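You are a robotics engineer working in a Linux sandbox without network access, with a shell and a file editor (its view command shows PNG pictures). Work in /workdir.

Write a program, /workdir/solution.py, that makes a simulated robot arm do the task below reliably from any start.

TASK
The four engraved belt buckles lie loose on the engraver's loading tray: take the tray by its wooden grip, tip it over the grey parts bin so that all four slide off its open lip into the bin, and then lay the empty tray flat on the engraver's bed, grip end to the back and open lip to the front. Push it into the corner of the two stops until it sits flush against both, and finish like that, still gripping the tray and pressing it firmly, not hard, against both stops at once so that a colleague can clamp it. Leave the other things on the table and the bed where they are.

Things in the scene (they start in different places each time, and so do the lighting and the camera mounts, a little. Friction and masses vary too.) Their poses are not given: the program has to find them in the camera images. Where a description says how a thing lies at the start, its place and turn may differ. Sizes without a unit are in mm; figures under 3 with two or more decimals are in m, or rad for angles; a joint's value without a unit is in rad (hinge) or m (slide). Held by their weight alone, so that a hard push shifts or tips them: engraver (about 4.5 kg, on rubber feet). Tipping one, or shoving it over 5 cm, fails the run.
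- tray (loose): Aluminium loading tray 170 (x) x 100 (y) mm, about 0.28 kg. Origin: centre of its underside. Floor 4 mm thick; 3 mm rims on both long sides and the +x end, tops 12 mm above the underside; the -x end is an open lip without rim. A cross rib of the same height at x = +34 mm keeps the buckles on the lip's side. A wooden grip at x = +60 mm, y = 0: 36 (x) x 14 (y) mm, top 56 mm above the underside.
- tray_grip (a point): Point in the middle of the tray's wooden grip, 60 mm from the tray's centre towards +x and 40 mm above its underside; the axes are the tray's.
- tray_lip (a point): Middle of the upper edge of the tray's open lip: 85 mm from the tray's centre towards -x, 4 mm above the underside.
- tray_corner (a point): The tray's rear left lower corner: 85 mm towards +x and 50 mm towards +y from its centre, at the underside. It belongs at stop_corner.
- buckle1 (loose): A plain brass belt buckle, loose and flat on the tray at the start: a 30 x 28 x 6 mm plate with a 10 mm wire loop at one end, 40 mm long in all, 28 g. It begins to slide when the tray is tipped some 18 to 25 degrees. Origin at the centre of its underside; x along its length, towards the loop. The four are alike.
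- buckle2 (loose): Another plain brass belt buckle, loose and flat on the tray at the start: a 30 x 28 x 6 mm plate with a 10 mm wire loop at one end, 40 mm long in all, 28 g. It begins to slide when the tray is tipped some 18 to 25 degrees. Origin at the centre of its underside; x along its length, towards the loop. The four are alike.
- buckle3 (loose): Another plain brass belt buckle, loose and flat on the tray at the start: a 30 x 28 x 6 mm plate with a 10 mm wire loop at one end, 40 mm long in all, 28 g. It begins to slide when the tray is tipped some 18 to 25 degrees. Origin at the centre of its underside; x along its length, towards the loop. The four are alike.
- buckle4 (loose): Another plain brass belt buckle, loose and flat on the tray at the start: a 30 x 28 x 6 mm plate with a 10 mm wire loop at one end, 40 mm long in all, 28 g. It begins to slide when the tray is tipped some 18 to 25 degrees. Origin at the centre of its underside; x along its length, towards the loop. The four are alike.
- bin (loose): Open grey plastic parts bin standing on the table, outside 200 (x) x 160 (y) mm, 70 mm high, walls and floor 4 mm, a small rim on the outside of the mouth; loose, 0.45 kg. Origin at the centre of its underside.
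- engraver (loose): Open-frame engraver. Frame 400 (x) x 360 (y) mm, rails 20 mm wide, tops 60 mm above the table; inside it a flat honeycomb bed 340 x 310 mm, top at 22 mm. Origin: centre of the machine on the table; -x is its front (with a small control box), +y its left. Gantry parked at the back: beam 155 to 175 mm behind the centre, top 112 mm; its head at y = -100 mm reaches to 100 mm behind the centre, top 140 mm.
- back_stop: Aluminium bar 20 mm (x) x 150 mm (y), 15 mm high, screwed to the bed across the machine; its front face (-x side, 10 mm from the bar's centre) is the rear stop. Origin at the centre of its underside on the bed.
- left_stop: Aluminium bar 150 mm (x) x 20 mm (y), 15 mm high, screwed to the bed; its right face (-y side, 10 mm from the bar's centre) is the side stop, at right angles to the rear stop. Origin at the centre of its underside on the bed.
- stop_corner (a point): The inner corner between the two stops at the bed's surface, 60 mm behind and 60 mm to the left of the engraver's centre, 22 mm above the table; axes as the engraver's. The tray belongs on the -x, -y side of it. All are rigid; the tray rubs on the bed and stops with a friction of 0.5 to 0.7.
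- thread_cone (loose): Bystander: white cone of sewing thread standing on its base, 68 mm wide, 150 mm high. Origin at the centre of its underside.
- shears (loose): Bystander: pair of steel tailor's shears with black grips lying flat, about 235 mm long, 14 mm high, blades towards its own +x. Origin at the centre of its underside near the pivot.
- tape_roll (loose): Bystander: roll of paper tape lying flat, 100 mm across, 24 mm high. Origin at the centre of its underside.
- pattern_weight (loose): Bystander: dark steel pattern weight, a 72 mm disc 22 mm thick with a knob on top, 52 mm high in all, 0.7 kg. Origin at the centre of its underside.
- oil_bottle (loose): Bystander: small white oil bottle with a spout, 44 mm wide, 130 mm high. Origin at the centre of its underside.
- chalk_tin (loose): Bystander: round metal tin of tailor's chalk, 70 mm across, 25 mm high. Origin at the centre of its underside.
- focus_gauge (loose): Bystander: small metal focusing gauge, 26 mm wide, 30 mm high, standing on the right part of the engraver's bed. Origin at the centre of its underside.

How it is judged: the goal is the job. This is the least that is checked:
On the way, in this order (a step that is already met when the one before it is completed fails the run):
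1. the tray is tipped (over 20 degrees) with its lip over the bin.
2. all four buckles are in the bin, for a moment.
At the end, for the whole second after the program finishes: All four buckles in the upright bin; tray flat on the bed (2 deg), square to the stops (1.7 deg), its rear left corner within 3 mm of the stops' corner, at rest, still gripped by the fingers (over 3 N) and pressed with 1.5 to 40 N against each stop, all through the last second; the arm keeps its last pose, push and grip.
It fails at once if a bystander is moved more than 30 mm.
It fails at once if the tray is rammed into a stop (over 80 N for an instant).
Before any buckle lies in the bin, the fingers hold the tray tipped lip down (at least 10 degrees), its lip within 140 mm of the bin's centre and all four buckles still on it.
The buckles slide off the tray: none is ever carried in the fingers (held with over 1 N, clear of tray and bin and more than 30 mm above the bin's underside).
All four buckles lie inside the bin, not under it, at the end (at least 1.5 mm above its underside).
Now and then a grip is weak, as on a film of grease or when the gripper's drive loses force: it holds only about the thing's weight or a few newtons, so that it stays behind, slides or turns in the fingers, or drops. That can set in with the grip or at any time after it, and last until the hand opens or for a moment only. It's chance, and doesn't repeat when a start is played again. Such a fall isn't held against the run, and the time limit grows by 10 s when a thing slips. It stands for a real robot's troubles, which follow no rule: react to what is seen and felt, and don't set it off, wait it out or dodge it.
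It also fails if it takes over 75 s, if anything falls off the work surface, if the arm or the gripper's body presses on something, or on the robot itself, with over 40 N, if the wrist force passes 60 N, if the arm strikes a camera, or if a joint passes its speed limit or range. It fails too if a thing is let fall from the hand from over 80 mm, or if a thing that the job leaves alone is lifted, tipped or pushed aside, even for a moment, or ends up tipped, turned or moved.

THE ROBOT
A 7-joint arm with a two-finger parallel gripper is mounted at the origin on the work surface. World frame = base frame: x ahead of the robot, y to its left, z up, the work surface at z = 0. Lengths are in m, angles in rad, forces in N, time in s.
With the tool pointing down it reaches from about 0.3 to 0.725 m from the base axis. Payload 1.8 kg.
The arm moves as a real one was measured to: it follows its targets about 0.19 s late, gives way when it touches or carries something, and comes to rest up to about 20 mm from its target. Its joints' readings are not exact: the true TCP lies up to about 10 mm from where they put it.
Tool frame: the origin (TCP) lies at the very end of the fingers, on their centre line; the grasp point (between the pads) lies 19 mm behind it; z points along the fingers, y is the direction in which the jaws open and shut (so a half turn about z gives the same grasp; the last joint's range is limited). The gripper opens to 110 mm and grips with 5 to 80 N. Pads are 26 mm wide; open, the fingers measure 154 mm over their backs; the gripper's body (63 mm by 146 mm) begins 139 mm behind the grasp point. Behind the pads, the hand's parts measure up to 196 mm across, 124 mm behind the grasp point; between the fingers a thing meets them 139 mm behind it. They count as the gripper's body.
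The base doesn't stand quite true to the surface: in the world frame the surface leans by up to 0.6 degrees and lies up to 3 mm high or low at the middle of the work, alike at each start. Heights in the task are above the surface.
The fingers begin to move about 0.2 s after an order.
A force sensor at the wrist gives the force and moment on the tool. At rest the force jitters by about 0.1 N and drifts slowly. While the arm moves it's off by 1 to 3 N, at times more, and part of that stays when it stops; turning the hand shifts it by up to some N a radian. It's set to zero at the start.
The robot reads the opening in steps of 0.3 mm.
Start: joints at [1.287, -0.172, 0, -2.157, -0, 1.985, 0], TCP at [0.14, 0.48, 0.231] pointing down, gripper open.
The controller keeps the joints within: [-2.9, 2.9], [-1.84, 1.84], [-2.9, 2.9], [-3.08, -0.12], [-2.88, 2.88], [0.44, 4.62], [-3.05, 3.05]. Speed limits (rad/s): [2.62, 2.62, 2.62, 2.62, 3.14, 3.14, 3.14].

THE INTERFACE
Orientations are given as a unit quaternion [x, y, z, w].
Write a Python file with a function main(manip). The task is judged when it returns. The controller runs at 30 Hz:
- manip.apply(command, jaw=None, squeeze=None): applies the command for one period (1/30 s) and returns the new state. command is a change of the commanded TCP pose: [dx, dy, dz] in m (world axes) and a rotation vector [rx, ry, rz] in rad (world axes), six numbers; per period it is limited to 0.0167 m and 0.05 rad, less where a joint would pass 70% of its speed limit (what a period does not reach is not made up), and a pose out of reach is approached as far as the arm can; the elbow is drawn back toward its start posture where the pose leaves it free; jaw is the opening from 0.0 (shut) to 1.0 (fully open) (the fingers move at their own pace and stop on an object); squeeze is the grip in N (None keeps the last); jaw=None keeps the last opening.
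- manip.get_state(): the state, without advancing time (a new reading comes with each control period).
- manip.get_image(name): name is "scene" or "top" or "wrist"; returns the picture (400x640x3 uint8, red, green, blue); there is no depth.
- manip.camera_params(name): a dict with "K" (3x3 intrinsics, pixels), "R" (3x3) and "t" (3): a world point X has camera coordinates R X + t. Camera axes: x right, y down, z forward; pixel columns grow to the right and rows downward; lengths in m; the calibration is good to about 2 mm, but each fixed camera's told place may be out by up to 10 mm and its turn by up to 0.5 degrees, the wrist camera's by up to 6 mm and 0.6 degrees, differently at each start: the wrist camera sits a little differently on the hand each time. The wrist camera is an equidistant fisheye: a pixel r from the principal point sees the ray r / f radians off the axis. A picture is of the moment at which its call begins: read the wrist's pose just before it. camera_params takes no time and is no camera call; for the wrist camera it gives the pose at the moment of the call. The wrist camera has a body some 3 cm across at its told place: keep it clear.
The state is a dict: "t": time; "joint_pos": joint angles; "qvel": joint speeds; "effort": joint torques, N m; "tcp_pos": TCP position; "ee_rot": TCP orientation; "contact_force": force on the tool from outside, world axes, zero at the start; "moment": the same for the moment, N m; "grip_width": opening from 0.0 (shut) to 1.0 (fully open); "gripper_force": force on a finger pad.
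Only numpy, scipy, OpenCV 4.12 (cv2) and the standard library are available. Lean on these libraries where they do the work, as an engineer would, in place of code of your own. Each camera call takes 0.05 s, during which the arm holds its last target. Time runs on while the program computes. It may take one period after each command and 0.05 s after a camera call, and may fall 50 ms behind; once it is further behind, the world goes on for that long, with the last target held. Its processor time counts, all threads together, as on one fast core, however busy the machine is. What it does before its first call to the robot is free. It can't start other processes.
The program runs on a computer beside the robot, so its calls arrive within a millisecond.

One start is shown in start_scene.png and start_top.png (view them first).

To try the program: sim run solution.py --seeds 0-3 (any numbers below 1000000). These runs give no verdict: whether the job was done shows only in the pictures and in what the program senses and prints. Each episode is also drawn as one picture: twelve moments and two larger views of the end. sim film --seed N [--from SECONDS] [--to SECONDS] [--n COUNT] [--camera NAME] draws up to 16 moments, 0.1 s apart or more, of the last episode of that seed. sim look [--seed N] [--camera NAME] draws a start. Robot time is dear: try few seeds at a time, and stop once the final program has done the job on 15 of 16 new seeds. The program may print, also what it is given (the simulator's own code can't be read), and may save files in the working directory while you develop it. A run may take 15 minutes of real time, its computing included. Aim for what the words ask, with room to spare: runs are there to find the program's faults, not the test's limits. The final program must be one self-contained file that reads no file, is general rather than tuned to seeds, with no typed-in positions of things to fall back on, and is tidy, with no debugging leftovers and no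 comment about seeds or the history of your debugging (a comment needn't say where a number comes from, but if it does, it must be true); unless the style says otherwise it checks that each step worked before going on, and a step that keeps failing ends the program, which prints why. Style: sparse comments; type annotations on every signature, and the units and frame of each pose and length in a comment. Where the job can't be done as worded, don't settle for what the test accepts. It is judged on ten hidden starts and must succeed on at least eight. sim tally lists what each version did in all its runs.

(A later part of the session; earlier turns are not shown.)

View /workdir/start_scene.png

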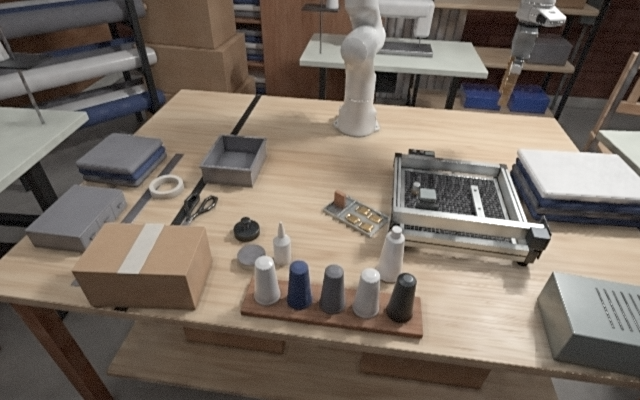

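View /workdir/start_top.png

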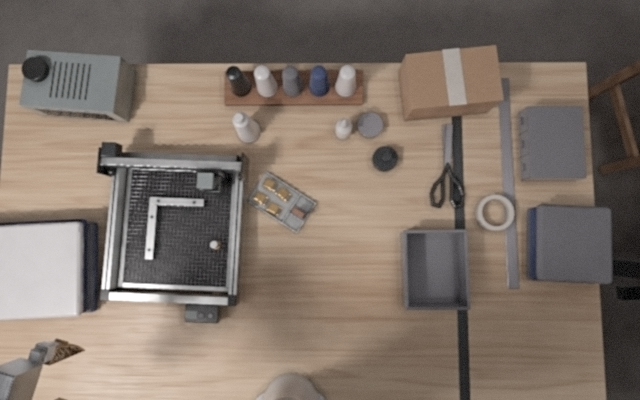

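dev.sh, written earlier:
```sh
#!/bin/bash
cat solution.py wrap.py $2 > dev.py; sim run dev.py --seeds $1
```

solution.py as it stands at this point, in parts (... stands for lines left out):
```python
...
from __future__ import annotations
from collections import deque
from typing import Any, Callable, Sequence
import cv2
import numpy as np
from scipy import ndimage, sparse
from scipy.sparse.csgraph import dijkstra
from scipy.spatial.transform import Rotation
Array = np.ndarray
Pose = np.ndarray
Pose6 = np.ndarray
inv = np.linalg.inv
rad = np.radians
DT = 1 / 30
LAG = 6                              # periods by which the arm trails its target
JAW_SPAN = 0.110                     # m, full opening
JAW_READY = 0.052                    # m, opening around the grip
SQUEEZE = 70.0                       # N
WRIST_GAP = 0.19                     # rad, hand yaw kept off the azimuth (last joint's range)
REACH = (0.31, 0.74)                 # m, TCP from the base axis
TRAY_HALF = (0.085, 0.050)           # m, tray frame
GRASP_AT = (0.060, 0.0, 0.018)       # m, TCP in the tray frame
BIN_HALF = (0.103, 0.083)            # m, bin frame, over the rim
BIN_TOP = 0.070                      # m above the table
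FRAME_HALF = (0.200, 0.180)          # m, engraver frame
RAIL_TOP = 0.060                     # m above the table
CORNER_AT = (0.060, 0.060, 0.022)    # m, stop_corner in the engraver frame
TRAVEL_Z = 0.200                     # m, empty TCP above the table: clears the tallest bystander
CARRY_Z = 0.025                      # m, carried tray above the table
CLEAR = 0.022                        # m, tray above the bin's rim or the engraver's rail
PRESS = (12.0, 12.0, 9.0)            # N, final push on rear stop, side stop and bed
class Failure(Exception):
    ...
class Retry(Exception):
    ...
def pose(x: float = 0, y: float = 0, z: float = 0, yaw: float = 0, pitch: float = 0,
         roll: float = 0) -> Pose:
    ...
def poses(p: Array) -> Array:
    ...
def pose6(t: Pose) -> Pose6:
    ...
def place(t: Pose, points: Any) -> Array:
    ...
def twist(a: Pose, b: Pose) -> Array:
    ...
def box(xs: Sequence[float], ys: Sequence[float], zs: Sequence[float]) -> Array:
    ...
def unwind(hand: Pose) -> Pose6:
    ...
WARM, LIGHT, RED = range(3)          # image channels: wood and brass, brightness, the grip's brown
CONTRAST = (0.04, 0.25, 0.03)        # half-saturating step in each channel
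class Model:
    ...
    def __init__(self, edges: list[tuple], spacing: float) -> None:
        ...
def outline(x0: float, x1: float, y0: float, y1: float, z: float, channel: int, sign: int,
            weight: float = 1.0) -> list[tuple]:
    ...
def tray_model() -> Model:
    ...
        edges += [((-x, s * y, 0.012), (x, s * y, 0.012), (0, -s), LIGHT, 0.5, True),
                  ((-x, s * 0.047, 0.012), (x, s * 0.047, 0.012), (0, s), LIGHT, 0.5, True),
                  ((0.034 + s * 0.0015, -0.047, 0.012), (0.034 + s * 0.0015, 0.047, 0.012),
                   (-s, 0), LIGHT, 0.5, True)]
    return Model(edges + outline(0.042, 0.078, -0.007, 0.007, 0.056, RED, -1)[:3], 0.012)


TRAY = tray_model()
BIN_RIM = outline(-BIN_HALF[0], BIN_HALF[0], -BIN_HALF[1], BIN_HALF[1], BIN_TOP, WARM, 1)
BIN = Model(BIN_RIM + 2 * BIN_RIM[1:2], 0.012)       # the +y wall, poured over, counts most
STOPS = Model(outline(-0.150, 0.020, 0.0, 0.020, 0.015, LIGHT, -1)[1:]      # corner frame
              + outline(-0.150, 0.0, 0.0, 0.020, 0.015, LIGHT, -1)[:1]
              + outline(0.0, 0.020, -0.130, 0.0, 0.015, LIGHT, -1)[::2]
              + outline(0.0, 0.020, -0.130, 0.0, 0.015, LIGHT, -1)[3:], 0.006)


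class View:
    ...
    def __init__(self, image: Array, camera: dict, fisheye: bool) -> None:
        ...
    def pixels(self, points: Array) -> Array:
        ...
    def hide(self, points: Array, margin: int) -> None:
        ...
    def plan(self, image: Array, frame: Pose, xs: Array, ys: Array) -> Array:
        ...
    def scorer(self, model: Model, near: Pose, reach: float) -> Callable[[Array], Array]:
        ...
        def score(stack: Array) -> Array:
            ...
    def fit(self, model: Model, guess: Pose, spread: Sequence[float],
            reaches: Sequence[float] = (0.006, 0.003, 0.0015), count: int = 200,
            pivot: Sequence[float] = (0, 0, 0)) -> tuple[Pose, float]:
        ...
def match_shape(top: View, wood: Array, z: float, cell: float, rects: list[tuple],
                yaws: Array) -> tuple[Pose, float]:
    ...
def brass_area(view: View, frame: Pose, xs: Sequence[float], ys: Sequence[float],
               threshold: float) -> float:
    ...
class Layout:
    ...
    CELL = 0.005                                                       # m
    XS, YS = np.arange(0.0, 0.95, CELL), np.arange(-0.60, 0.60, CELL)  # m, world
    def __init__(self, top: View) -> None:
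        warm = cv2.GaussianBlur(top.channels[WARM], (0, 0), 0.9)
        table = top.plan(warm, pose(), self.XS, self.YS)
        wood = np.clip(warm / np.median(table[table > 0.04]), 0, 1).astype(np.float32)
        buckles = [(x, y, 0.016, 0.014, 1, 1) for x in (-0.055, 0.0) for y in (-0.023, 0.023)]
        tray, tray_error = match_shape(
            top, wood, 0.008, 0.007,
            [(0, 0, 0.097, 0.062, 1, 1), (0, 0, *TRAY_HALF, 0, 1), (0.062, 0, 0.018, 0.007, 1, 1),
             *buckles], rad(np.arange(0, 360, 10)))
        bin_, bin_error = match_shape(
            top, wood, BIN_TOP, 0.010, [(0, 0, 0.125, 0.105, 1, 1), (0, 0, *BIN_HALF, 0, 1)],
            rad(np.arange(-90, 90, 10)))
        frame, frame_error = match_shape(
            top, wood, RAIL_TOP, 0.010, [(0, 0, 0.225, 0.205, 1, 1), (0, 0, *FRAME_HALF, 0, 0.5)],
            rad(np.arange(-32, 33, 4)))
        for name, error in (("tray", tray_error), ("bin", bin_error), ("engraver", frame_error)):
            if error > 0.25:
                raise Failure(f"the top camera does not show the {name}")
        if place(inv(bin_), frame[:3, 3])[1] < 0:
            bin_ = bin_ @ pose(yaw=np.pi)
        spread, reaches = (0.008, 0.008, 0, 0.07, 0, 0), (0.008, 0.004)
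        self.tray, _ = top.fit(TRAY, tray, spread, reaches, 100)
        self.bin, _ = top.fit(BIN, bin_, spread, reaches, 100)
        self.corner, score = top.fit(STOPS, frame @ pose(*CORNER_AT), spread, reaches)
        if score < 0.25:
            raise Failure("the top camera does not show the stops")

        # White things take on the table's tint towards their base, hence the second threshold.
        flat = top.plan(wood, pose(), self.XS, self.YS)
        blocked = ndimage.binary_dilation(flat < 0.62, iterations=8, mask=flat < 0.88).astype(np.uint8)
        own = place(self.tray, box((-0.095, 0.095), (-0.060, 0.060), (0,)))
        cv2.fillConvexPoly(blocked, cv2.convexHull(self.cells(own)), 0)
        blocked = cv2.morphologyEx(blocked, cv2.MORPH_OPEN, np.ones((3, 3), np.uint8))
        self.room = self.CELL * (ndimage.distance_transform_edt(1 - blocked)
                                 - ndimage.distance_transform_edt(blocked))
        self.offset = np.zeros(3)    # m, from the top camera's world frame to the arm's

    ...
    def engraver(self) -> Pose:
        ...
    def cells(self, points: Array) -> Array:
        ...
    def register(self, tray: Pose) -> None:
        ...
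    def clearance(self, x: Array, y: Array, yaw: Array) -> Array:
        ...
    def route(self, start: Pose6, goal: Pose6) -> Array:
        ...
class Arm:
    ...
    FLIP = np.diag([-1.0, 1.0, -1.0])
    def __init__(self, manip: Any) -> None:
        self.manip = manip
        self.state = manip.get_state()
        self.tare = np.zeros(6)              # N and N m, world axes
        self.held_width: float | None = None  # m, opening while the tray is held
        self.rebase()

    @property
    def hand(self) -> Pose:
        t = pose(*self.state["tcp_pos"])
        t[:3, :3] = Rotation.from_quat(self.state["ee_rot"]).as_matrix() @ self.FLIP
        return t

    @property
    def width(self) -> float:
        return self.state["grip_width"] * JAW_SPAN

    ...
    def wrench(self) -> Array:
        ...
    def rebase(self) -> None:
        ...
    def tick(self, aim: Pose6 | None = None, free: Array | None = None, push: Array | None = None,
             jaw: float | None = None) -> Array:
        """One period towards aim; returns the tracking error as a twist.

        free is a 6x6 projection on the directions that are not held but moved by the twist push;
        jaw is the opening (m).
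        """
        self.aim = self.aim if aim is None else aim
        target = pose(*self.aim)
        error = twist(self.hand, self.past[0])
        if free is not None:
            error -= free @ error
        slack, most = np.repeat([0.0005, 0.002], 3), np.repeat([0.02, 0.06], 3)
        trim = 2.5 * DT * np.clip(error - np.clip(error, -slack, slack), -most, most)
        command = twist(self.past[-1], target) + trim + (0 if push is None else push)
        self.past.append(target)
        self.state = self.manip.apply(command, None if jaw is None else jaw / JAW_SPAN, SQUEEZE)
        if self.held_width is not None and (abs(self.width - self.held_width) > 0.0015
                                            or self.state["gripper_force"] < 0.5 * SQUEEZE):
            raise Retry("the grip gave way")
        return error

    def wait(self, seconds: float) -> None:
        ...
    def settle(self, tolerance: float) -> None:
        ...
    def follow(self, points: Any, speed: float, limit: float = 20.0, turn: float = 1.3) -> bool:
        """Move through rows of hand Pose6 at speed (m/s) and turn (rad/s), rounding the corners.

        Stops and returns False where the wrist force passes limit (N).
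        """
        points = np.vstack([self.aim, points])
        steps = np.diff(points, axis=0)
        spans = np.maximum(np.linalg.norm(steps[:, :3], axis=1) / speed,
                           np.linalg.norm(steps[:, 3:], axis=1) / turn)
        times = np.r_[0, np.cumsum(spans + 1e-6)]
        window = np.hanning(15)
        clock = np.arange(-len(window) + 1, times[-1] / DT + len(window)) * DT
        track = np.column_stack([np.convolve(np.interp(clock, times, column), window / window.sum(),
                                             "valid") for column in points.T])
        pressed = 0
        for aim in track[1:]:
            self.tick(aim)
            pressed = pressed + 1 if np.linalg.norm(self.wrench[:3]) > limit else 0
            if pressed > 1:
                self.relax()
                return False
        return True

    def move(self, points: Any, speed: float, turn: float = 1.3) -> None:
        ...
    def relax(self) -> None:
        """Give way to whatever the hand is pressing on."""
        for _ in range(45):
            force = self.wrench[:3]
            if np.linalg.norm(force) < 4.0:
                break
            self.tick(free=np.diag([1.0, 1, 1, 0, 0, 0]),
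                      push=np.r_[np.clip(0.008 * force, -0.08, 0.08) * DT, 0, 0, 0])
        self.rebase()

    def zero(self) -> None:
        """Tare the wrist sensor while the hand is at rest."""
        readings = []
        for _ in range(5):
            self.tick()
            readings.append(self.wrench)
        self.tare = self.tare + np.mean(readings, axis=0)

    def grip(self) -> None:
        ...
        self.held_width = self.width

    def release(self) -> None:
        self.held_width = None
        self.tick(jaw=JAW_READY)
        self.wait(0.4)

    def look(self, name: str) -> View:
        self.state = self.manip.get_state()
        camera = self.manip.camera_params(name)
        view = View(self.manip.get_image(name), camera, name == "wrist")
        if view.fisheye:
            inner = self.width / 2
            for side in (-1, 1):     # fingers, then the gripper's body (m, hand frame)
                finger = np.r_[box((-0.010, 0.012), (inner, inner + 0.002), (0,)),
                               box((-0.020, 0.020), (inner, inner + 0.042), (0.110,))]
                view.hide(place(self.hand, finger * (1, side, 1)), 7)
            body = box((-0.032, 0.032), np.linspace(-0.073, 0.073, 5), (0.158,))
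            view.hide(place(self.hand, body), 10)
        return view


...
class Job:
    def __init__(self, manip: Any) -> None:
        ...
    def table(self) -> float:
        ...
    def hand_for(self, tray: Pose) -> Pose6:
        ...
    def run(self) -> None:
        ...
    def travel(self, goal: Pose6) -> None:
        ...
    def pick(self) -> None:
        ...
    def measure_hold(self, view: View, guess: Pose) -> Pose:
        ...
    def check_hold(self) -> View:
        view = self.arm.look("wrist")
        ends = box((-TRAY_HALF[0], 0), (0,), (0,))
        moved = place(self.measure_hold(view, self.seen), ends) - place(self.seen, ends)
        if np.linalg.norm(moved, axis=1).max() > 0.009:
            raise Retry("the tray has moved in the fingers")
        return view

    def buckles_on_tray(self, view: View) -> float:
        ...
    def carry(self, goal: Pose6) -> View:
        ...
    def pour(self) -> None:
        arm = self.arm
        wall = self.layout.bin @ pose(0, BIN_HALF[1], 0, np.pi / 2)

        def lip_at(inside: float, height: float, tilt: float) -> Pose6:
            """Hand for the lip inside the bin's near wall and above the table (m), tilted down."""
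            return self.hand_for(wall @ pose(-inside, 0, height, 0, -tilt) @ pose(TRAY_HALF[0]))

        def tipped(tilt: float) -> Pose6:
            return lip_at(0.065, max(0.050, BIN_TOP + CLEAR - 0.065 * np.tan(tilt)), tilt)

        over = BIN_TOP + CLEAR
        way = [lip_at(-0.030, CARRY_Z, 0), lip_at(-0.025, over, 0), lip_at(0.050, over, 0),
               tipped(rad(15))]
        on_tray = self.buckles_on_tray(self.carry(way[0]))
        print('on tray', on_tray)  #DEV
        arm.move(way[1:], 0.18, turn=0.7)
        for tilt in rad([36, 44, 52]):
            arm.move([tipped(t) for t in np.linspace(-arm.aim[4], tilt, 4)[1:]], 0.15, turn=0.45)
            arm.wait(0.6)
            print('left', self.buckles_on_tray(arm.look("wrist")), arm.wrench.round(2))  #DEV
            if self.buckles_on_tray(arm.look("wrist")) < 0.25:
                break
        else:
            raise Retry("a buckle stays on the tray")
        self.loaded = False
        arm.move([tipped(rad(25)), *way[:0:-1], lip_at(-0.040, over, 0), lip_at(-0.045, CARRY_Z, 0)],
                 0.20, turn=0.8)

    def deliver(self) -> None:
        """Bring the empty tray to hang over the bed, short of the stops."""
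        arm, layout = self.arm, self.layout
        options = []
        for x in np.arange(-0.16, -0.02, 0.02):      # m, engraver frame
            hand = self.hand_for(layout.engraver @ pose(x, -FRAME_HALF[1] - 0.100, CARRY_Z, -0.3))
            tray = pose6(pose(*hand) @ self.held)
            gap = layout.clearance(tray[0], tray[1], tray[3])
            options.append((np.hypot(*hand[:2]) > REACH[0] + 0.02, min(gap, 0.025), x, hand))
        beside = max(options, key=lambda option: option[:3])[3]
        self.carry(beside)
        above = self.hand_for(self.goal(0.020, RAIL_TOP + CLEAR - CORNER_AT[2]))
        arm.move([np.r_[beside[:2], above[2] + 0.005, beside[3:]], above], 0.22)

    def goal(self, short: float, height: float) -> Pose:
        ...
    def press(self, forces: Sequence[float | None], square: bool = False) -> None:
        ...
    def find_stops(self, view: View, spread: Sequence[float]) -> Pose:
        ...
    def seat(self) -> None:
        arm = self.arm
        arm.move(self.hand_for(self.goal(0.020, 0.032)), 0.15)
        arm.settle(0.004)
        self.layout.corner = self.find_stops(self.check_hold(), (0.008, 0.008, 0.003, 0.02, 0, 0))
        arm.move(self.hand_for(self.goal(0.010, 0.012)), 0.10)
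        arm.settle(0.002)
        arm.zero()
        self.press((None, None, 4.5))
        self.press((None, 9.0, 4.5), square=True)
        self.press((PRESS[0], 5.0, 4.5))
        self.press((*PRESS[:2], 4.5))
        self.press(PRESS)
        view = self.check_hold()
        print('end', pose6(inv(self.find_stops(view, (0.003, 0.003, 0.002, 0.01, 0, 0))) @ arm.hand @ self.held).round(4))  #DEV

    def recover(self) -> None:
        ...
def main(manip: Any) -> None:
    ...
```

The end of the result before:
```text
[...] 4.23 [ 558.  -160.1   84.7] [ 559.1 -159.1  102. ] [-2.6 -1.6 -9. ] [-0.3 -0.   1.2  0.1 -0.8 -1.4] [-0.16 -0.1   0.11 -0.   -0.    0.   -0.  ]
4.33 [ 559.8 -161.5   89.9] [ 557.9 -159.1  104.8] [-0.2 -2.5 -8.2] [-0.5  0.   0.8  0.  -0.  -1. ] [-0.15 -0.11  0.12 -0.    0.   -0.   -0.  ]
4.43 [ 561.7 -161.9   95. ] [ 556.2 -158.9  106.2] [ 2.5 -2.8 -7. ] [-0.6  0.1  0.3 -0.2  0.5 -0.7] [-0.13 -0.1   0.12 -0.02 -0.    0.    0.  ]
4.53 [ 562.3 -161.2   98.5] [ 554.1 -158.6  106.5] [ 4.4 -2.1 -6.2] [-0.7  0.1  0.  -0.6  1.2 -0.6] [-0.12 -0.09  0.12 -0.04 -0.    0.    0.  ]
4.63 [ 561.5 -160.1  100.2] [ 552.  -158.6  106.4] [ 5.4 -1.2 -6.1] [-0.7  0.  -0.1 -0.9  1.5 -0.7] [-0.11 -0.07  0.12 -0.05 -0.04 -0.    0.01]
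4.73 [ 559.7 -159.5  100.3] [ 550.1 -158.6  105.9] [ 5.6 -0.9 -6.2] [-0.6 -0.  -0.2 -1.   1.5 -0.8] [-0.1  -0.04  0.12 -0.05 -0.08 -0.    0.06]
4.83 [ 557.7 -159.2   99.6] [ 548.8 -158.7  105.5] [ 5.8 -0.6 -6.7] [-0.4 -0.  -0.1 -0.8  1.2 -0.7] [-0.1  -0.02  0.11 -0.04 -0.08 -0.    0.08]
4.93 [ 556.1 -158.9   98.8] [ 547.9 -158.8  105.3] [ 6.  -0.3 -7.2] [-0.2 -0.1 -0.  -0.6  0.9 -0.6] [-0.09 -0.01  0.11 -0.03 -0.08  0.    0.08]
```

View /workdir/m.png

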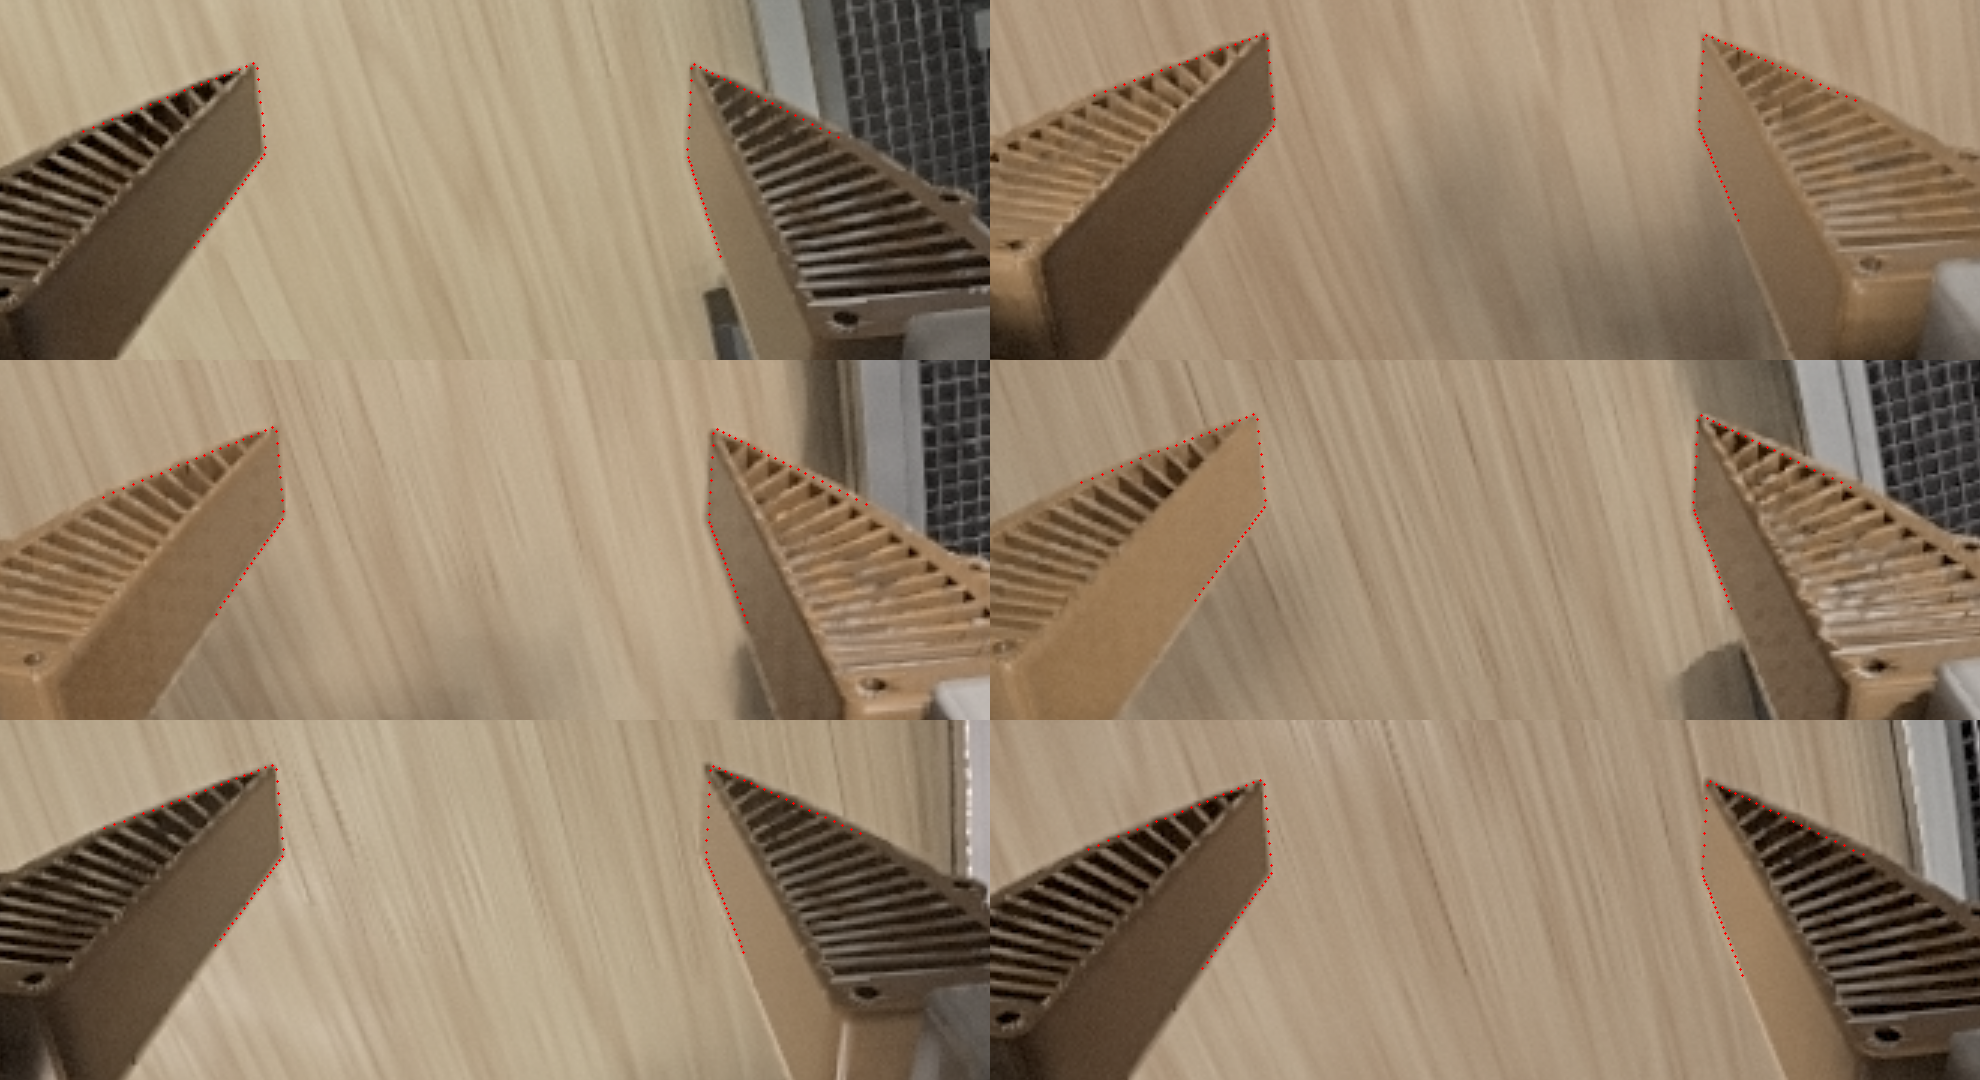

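```bash
cd /workdir; python3 - <<'E'
s=open('solution.py').read()
def rep(a,b,n=1):
    global s
    assert s.count(a)>=1,a
    s=s.replace(a,b)
rep("LAG = 6 ","LAG = 7 ")
rep('''STOPS = Model(''','''BIN_FOOT = Model([((-0.1, 0.08, 0), (0.1, 0.08, 0), (0, 1), WARM, 1, True)]
                 + [((s * 0.1, 0.08, 0), (s * 0.1, 0.08, 0.04), (s, 0), WARM, 2, True)
                    for s in (-1, 1)], 0.005)
STOPS = Model(''')
rep('''TRAY = tray_model()''','''def finger_model(opening: float) -> Model:
    """The fingers' outline (m, hand frame) at an opening (m), as the wrist camera sees it."""
    y, edges = opening / 2, []
    for s in (-1, 1):
        front, back = (-0.0127, s * (y + 0.0007), 0), (0.0127, s * (y + 0.0007), 0)
        edges += [(front, back, (0, s), WARM, 2, True),
                  (front, (-0.015, s * (y + 0.022), 0.06), (0.8, -0.6 * s), WARM, 1, True),
                  (back, (0.010, s * (y - 0.0007), 0.06), (-0.7, 0.7 * s), WARM, 1, True)]
    return Model(edges, 0.003)


TRAY = tray_model()''')
rep('''        flat = top.plan(wood, pose(), self.XS, self.YS)
        blocked = ndimage.binary_dilation(flat < 0.62, iterations=8, mask=flat < 0.88).astype(np.uint8)
        own = place(self.tray, box((-0.095, 0.095), (-0.060, 0.060), (0,)))
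        cv2.fillConvexPoly(blocked, cv2.convexHull(self.cells(own)), 0)
        blocked = cv2.morphologyEx(blocked, cv2.MORPH_OPEN, np.ones((3, 3), np.uint8))
''','''        flat = top.plan(wood, pose(), self.XS, self.YS)
        own = place(self.tray, box((-0.095, 0.095), (-0.060, 0.060), (0,)))
        cv2.fillConvexPoly(flat, cv2.convexHull(self.cells(own)), 1)
        sure, likely = (ndimage.binary_opening(flat < level, np.ones((3, 3))) for level in (0.65, 0.88))
        blocked = ndimage.binary_dilation(sure, iterations=7, mask=likely)
''')
rep("distance_transform_edt(1 - blocked)","distance_transform_edt(~blocked)")
rep('''        slack, most = np.repeat([0.0005, 0.002], 3), np.repeat([0.02, 0.06], 3)
        trim = 2.5 * DT''','''        slack = np.repeat([0.0005, 0.002], 3) + 0.2 * np.abs(twist(self.past[0], self.past[-1]))
        most = np.repeat([0.02, 0.06], 3)
        trim = 2.8 * DT''')
rep("np.hanning(15)","np.hanning(19)")
rep('''        for _ in range(45):
            force = self.wrench[:3]
            if np.linalg.norm(force) < 4.0:
                break
            self.tick(free=np.diag([1.0, 1, 1, 0, 0, 0]),
                      push=np.r_[np.clip(0.008 * force, -0.08, 0.08) * DT, 0, 0, 0])
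        self.rebase()
''','''        for _ in range(45):
            force = self.wrench[:3]
            excess = force - np.clip(force, (-3.5, -3.5, -7), (3.5, 3.5, 4))
            if not excess.any():
                break
            self.tick(free=np.diag([1.0, 1, 1, 0, 0, 0]),
                      push=np.r_[np.clip(0.008 * force, -0.08, 0.08) * DT * (excess != 0), 0, 0, 0])
        self.rebase()
''')
rep('''        self.rebase()

    @property
    def hand''','''        self.rebase()
        self.mount = np.eye(4)               # hand frame, the wrist camera's error
        view = self.look("wrist", bare=True)
        fingers, score = view.fit(finger_model(self.width), self.hand,
                                  (0.004, 0.004, 0.003, 0.005, 0, 0), (0.005, 0.002, 0.001))
        if score < 0.25:
            raise Failure("the wrist camera does not show the fingers")
        self.mount = inv(self.hand) @ fingers
        print('mount', pose6(self.mount).round(4), round(score, 3))  #DEV

    @property
    def hand''')
rep('''    def look(self, name: str) -> View:
        self.state = self.manip.get_state()
        camera = self.manip.camera_params(name)
        view = View(self.manip.get_image(name), camera, name == "wrist")
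        if view.fisheye:
''','''    def look(self, name: str, bare: bool = False) -> View:
        """A picture; in the wrist camera's the hand's own parts are marked unseen unless bare."""
        self.state = self.manip.get_state()
        camera = dict(self.manip.camera_params(name))
        if name == "wrist":
            told = np.c_[camera["R"], camera["t"]] @ self.hand @ self.mount @ inv(self.hand)
            camera.update(R=told[:, :3], t=told[:, 3])
        view = View(self.manip.get_image(name), camera, name == "wrist")
        if view.fisheye and not bare:
''')
rep('''box((-0.010, 0.012), (inner, inner + 0.002), (0,)),
                               box((-0.020, 0.020), (inner, inner + 0.042), (0.110,))]
                view.hide(place(self.hand, finger * (1, side, 1)), 7)''','''box((-0.013, 0.013), (inner, inner + 0.002), (0,)),
                               box((-0.016, 0.016), (inner, inner + 0.042), (0.110,))]
                view.hide(place(self.hand, finger * (1, side, 1)), 4)''')
rep('''        if np.linalg.norm(moved, axis=1).max() > 0.009:''','''        if np.linalg.norm(moved, axis=1).max() > 0.09:''')
rep('''        wall = self.layout.bin @ pose(0, BIN_HALF[1], 0, np.pi / 2)
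''','')
rep('''            return self.hand_for(wall @ pose(-inside''','''            wall = self.layout.bin @ pose(0, BIN_HALF[1], 0, np.pi / 2)
            return self.hand_for(wall @ pose(-inside''')
rep('''        way = [lip_at(-0.030, CARRY_Z, 0), lip_at(-0.025, over, 0), lip_at(0.050, over, 0),
               tipped(rad(15))]
        on_tray = self.buckles_on_tray(self.carry(way[0]))
''','''        view = self.carry(lip_at(-0.030, CARRY_Z, 0))
        found, score = view.fit(BIN_FOOT, self.layout.bin, (0.006, 0.006, 0, 0.02, 0, 0), pivot=(0, 0.08, 0))
        print('bin', pose6(inv(self.layout.bin) @ found).round(4), round(score, 3))  #DEV
        if score > 0.3:
            self.layout.bin = found
        way = [lip_at(-0.030, CARRY_Z, 0), lip_at(-0.028, over, 0), lip_at(0.050, over, 0),
               tipped(rad(15))]
        on_tray = self.buckles_on_tray(view)
''')
rep('''        above = self.hand_for(self.goal(0.020, RAIL''','''        above = self.hand_for(self.goal(0.015, RAIL''')
rep('''        arm.move(self.hand_for(self.goal(0.020, 0.032)), 0.15)
        arm.settle(0.004)''','''        arm.move(self.hand_for(self.goal(0.015, 0.042)), 0.15)
        arm.settle(0.006)''')
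open('solution.py','w').write(s)
E
cat > rel.py <<'E'
def _after(w):
    for i in range(30): st=w.apply(np.zeros(6))
    print('hold',st['contact_force'].round(1),st['moment'].round(2),st['gripper_force'])
    w.get_image('wrist');w.get_image('top');w.get_image('scene')
E
./dev.sh 1-3 rel.py
```

```text
seed 1: ran (37.96 s, 0.71 s of it while the program computed)
  peaks (forces smoothed over 0.04 s; joint_speed as a share of its limit): {'wrist_N': 17.43, 'joint_speed': 0.47}
  printed:
    mount [ 0.0036 -0.0041  0.0013  0.0036  0.      0.    ] 0.498
    pick fit [ 0.5447 -0.1252  0.0026 -1.1821  0.      0.    ] 0.474
    pick fit [ 0.5442 -0.1241  0.002  -1.1792  0.      0.    ] 0.486
       hold 9.6 [-0.0024 -0.0014 -0.0014 -0.0082  0.0156 -0.0017] 0.41
    held [-0.0624 -0.001  -0.0187 -0.0074  0.0011 -0.0017] [-0.0624 -0.0014 -0.0194 -0.0082  0.0156 -0.0017] 0.011609230769230768
       hold 10.8 [ 0.0002  0.0003 -0.0006  0.0031 -0.0097  0.    ] 0.452
       hold 14.5 [ 0.0017  0.0019  0.0047 -0.0016 -0.0172 -0.    ] 0.443
    bin [-0.0069 -0.0009  0.     -0.0216  0.      0.    ] 0.275
    on tray 3.763
    left 0.0 [-1.88 -0.12 -2.65 -1.84 -0.17 -0.03]
       hold 25.1 [ 0.0011  0.0008 -0.0009 -0.0004 -0.0408 -0.    ] 0.424
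       hold 28.3 [ 0.0002  0.0005 -0.0027 -0.0032 -0.0463  0.    ] 0.281
    stops [ 0.0034  0.0114  0.0012 -0.0183  0.      0.    ] 0.597
    press 30.9 (None, None, 4.5) [0.7 0.5 5.1] [-10.5 -12.2   3.4] [-0.02  0.94  0.09] [-0.07  0.24 -0.56]
    press 33.3 (None, 9.0, 4.5) [3.6 9.4 4.5] [-9.2 -0.2  3. ] [-3.02  1.21  0.29] [-0.96  0.17 -0.25]
    press 34.5 (12.0, 5.0, 4.5) [10.7  5.6  5.4] [-1.  -0.8  2.9] [-1.66  3.49  0.49] [-1.36  0.9   0.03]
    press 35.1 (12.0, 12.0, 4.5) [11.3 10.8  5.5] [-1.  -0.4  2.9] [-3.35  3.67  0.51] [-1.3   1.05 -0.08]
    press 35.5 (12.0, 12.0, 9.0) [11.3 11.7  7.6] [-1.1 -0.4  3. ] [-3.42  3.86  0.31] [-1.1   0.97 -0.19]
       hold 35.5 [-0.      0.0013 -0.0009  0.0037 -0.0326  0.    ] 0.216
    stops [-0.0001  0.0014  0.0004  0.0013  0.      0.    ] 0.43
    end [-0.087  -0.05   -0.0018 -0.0204  0.0169 -0.0033]
    done: buckles in the bin, tray pressed against both stops
    hold [-11.9  -9.6   6.4] [-3.41  3.78  0.18] 69.99963390386256
    /workdir/log/r22948554.pkl
seed 2: ran (41.12 s, 0.87 s of it while the program computed)
  peaks (forces smoothed over 0.04 s; joint_speed as a share of its limit): {'wrist_N': 23.43, 'joint_speed': 0.43}
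  printed:
    mount [ 0.0048  0.0012  0.0013 -0.0042  0.      0.    ] 0.465
    pick fit [0.5618 0.0022 0.0017 0.2879 0.     0.    ] 0.451
    pick fit [0.5606 0.0028 0.0018 0.2933 0.     0.    ] 0.437
       hold 10.6 [-0.0005  0.0009 -0.0008 -0.0197 -0.0102  0.001 ] 0.387
    held [-0.0605  0.0007 -0.0189 -0.0159  0.0003  0.001 ] [-0.0605  0.0009 -0.0188 -0.0197 -0.0102  0.001 ] 0.011609230769230768
       hold 11.8 [ 0.0072 -0.0002 -0.0092  0.0074 -0.1283 -0.    ] 0.423
       hold 14.3 [ 0.009  -0.0015 -0.011   0.0085 -0.1611  0.    ] 0.403
    bin [-0.0029 -0.0049  0.     -0.037   0.      0.    ] 0.331
    on tray 4.348999999999999
    left 2.558 [ 0.05  0.13 -4.52 -1.89  0.35 -0.02]
    left 0.0 [-0.3  -0.26 -3.19 -2.16  0.41 -0.03]
       hold 26.8 [ 0.0088 -0.0007 -0.0101  0.0102 -0.142   0.    ] 0.385
       hold 30.0 [-0.0181  0.0002  0.0009 -0.0014  0.1143  0.    ] 0.219
    stops [ 0.0008  0.0019  0.0003 -0.0129  0.      0.    ] 0.664
    press 33.6 (None, None, 4.5) [2.9 2.5 5.8] [-6.9 -7.7  0.9] [-0.75  0.9   0.03] [ 0.08 -0.21  0.03]
    press 37.1 (None, 9.0, 4.5) [7.3 8.8 4.7] [-10.   -1.8   1.4] [-2.51  2.47  0.25] [-4.17  0.41 -0.3 ]
    press 37.8 (12.0, 5.0, 4.5) [10.6  5.9  4.8] [-9.4 -2.1  1.3] [-1.57  3.39  0.32] [-4.66  0.57 -0.12]
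    press 38.3 (12.0, 12.0, 4.5) [11.9 11.3  5.1] [-6.4 -1.8  1.1] [-3.12  3.87  0.35] [-4.77  0.56 -0.16]
    press 38.6 (12.0, 12.0, 9.0) [12.  12.   7.5] [-6.5 -1.8  1.3] [-3.39  3.97  0.35] [-4.77  0.59 -0.19]
       hold 38.6 [ 0.0086 -0.0003  0.0083  0.0046  0.1267  0.    ] 0.164
    stops [-0.0007  0.0005  0.0002 -0.0082  0.      0.    ] 0.457
    end [-0.0942 -0.0459 -0.0005 -0.0751  0.0102 -0.0033]
    done: buckles in the bin, tray pressed against both stops
    hold [-11.5 -13.8  14.8] [-4.34  4.36  0.76] 70.62202133030951
    /workdir/log/r22973682.pkl
seed 3: ran (36.73 s, 0.88 s of it while the program computed)
  peaks (forces smoothed over 0.04 s; joint_speed as a share of its limit): {'wrist_N': 16.93, 'joint_speed': 0.44}
  printed:
    mount [ 0.0008 -0.0004  0.0028  0.0013  0.      0.    ] 0.515
    pick fit [ 0.4847 -0.0009  0.0045  0.9612  0.      0.    ] 0.48
    pick fit [ 0.4838 -0.0007  0.0037  0.9749  0.      0.    ] 0.465
       hold 8.6 [-0.0005  0.0006  0.0034 -0.0038  0.0413 -0.0004] 0.405
    held [-0.0625  0.0005 -0.018  -0.0003  0.0026 -0.0003] [-0.0605  0.0006 -0.0146 -0.0038  0.0413 -0.0004] 0.011609230769230768
       hold 9.9 [ 0.0036 -0.0005  0.0058  0.0038  0.0491 -0.    ] 0.311
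       hold 12.1 [-0.0006 -0.0011 -0.0011  0.0001 -0.0382  0.    ] 0.463
    bin [-0.0039 -0.0055  0.     -0.0328  0.      0.    ] 0.352
    on tray 3.788
    left 0.0 [ 0.17 -0.63 -3.36 -1.9   0.33 -0.01]
       hold 22.9 [ 0.0047  0.0008  0.0014 -0.      0.0008  0.    ] 0.312
       hold 26.2 [ 0.0003 -0.0006 -0.0055 -0.0026 -0.0571 -0.    ] 0.408
    stops [ 0.0019  0.0025  0.0007 -0.008   0.      0.    ] 0.657
    press 29.9 (None, None, 4.5) [0.8 1.  4.6] [ -9.6 -10.1   1.7] [-0.18  0.46  0.08] [-0.39  0.19 -0.16]
    press 32.0 (None, 9.0, 4.5) [3.8 8.7 5. ] [-10.9   1.4   1.5] [-2.81  1.24  0.25] [-0.8   0.18 -0.48]
    press 33.1 (12.0, 5.0, 4.5) [10.5  4.9  5.4] [-2.4  0.8  1.4] [-1.78  3.41  0.44] [-1.23  1.03 -0.22]
    press 33.8 (12.0, 12.0, 4.5) [11.  10.7  5. ] [-2.3  1.3  1.3] [-3.61  3.54  0.46] [-1.17  1.03 -0.23]
    press 34.2 (12.0, 12.0, 9.0) [11.1 11.8  7.7] [-2.5  1.3  1.4] [-3.72  3.76  0.23] [-0.95  0.95 -0.36]
       hold 34.2 [ 0.0045  0.0027  0.0065 -0.0055 -0.0075 -0.    ] 0.247
    stops [-0.0009  0.0017 -0.0016 -0.0055  0.      0.    ] 0.467
    end [-0.0872 -0.0495  0.0019 -0.011   0.0166 -0.0063]
    done: buckles in the bin, tray pressed against both stops
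    hold [-11.1 -11.9   4.8] [-3.77  3.55  0.19] 69.99358255801894
    /workdir/log/r22947393.pkl
seed 1 drawn, picture: /workdir/pics/film_17_1.png
seed 2 drawn, picture: /workdir/pics/film_17_2.png
seed 3 drawn, picture: /workdir/pics/film_17_3.png
3 run
```

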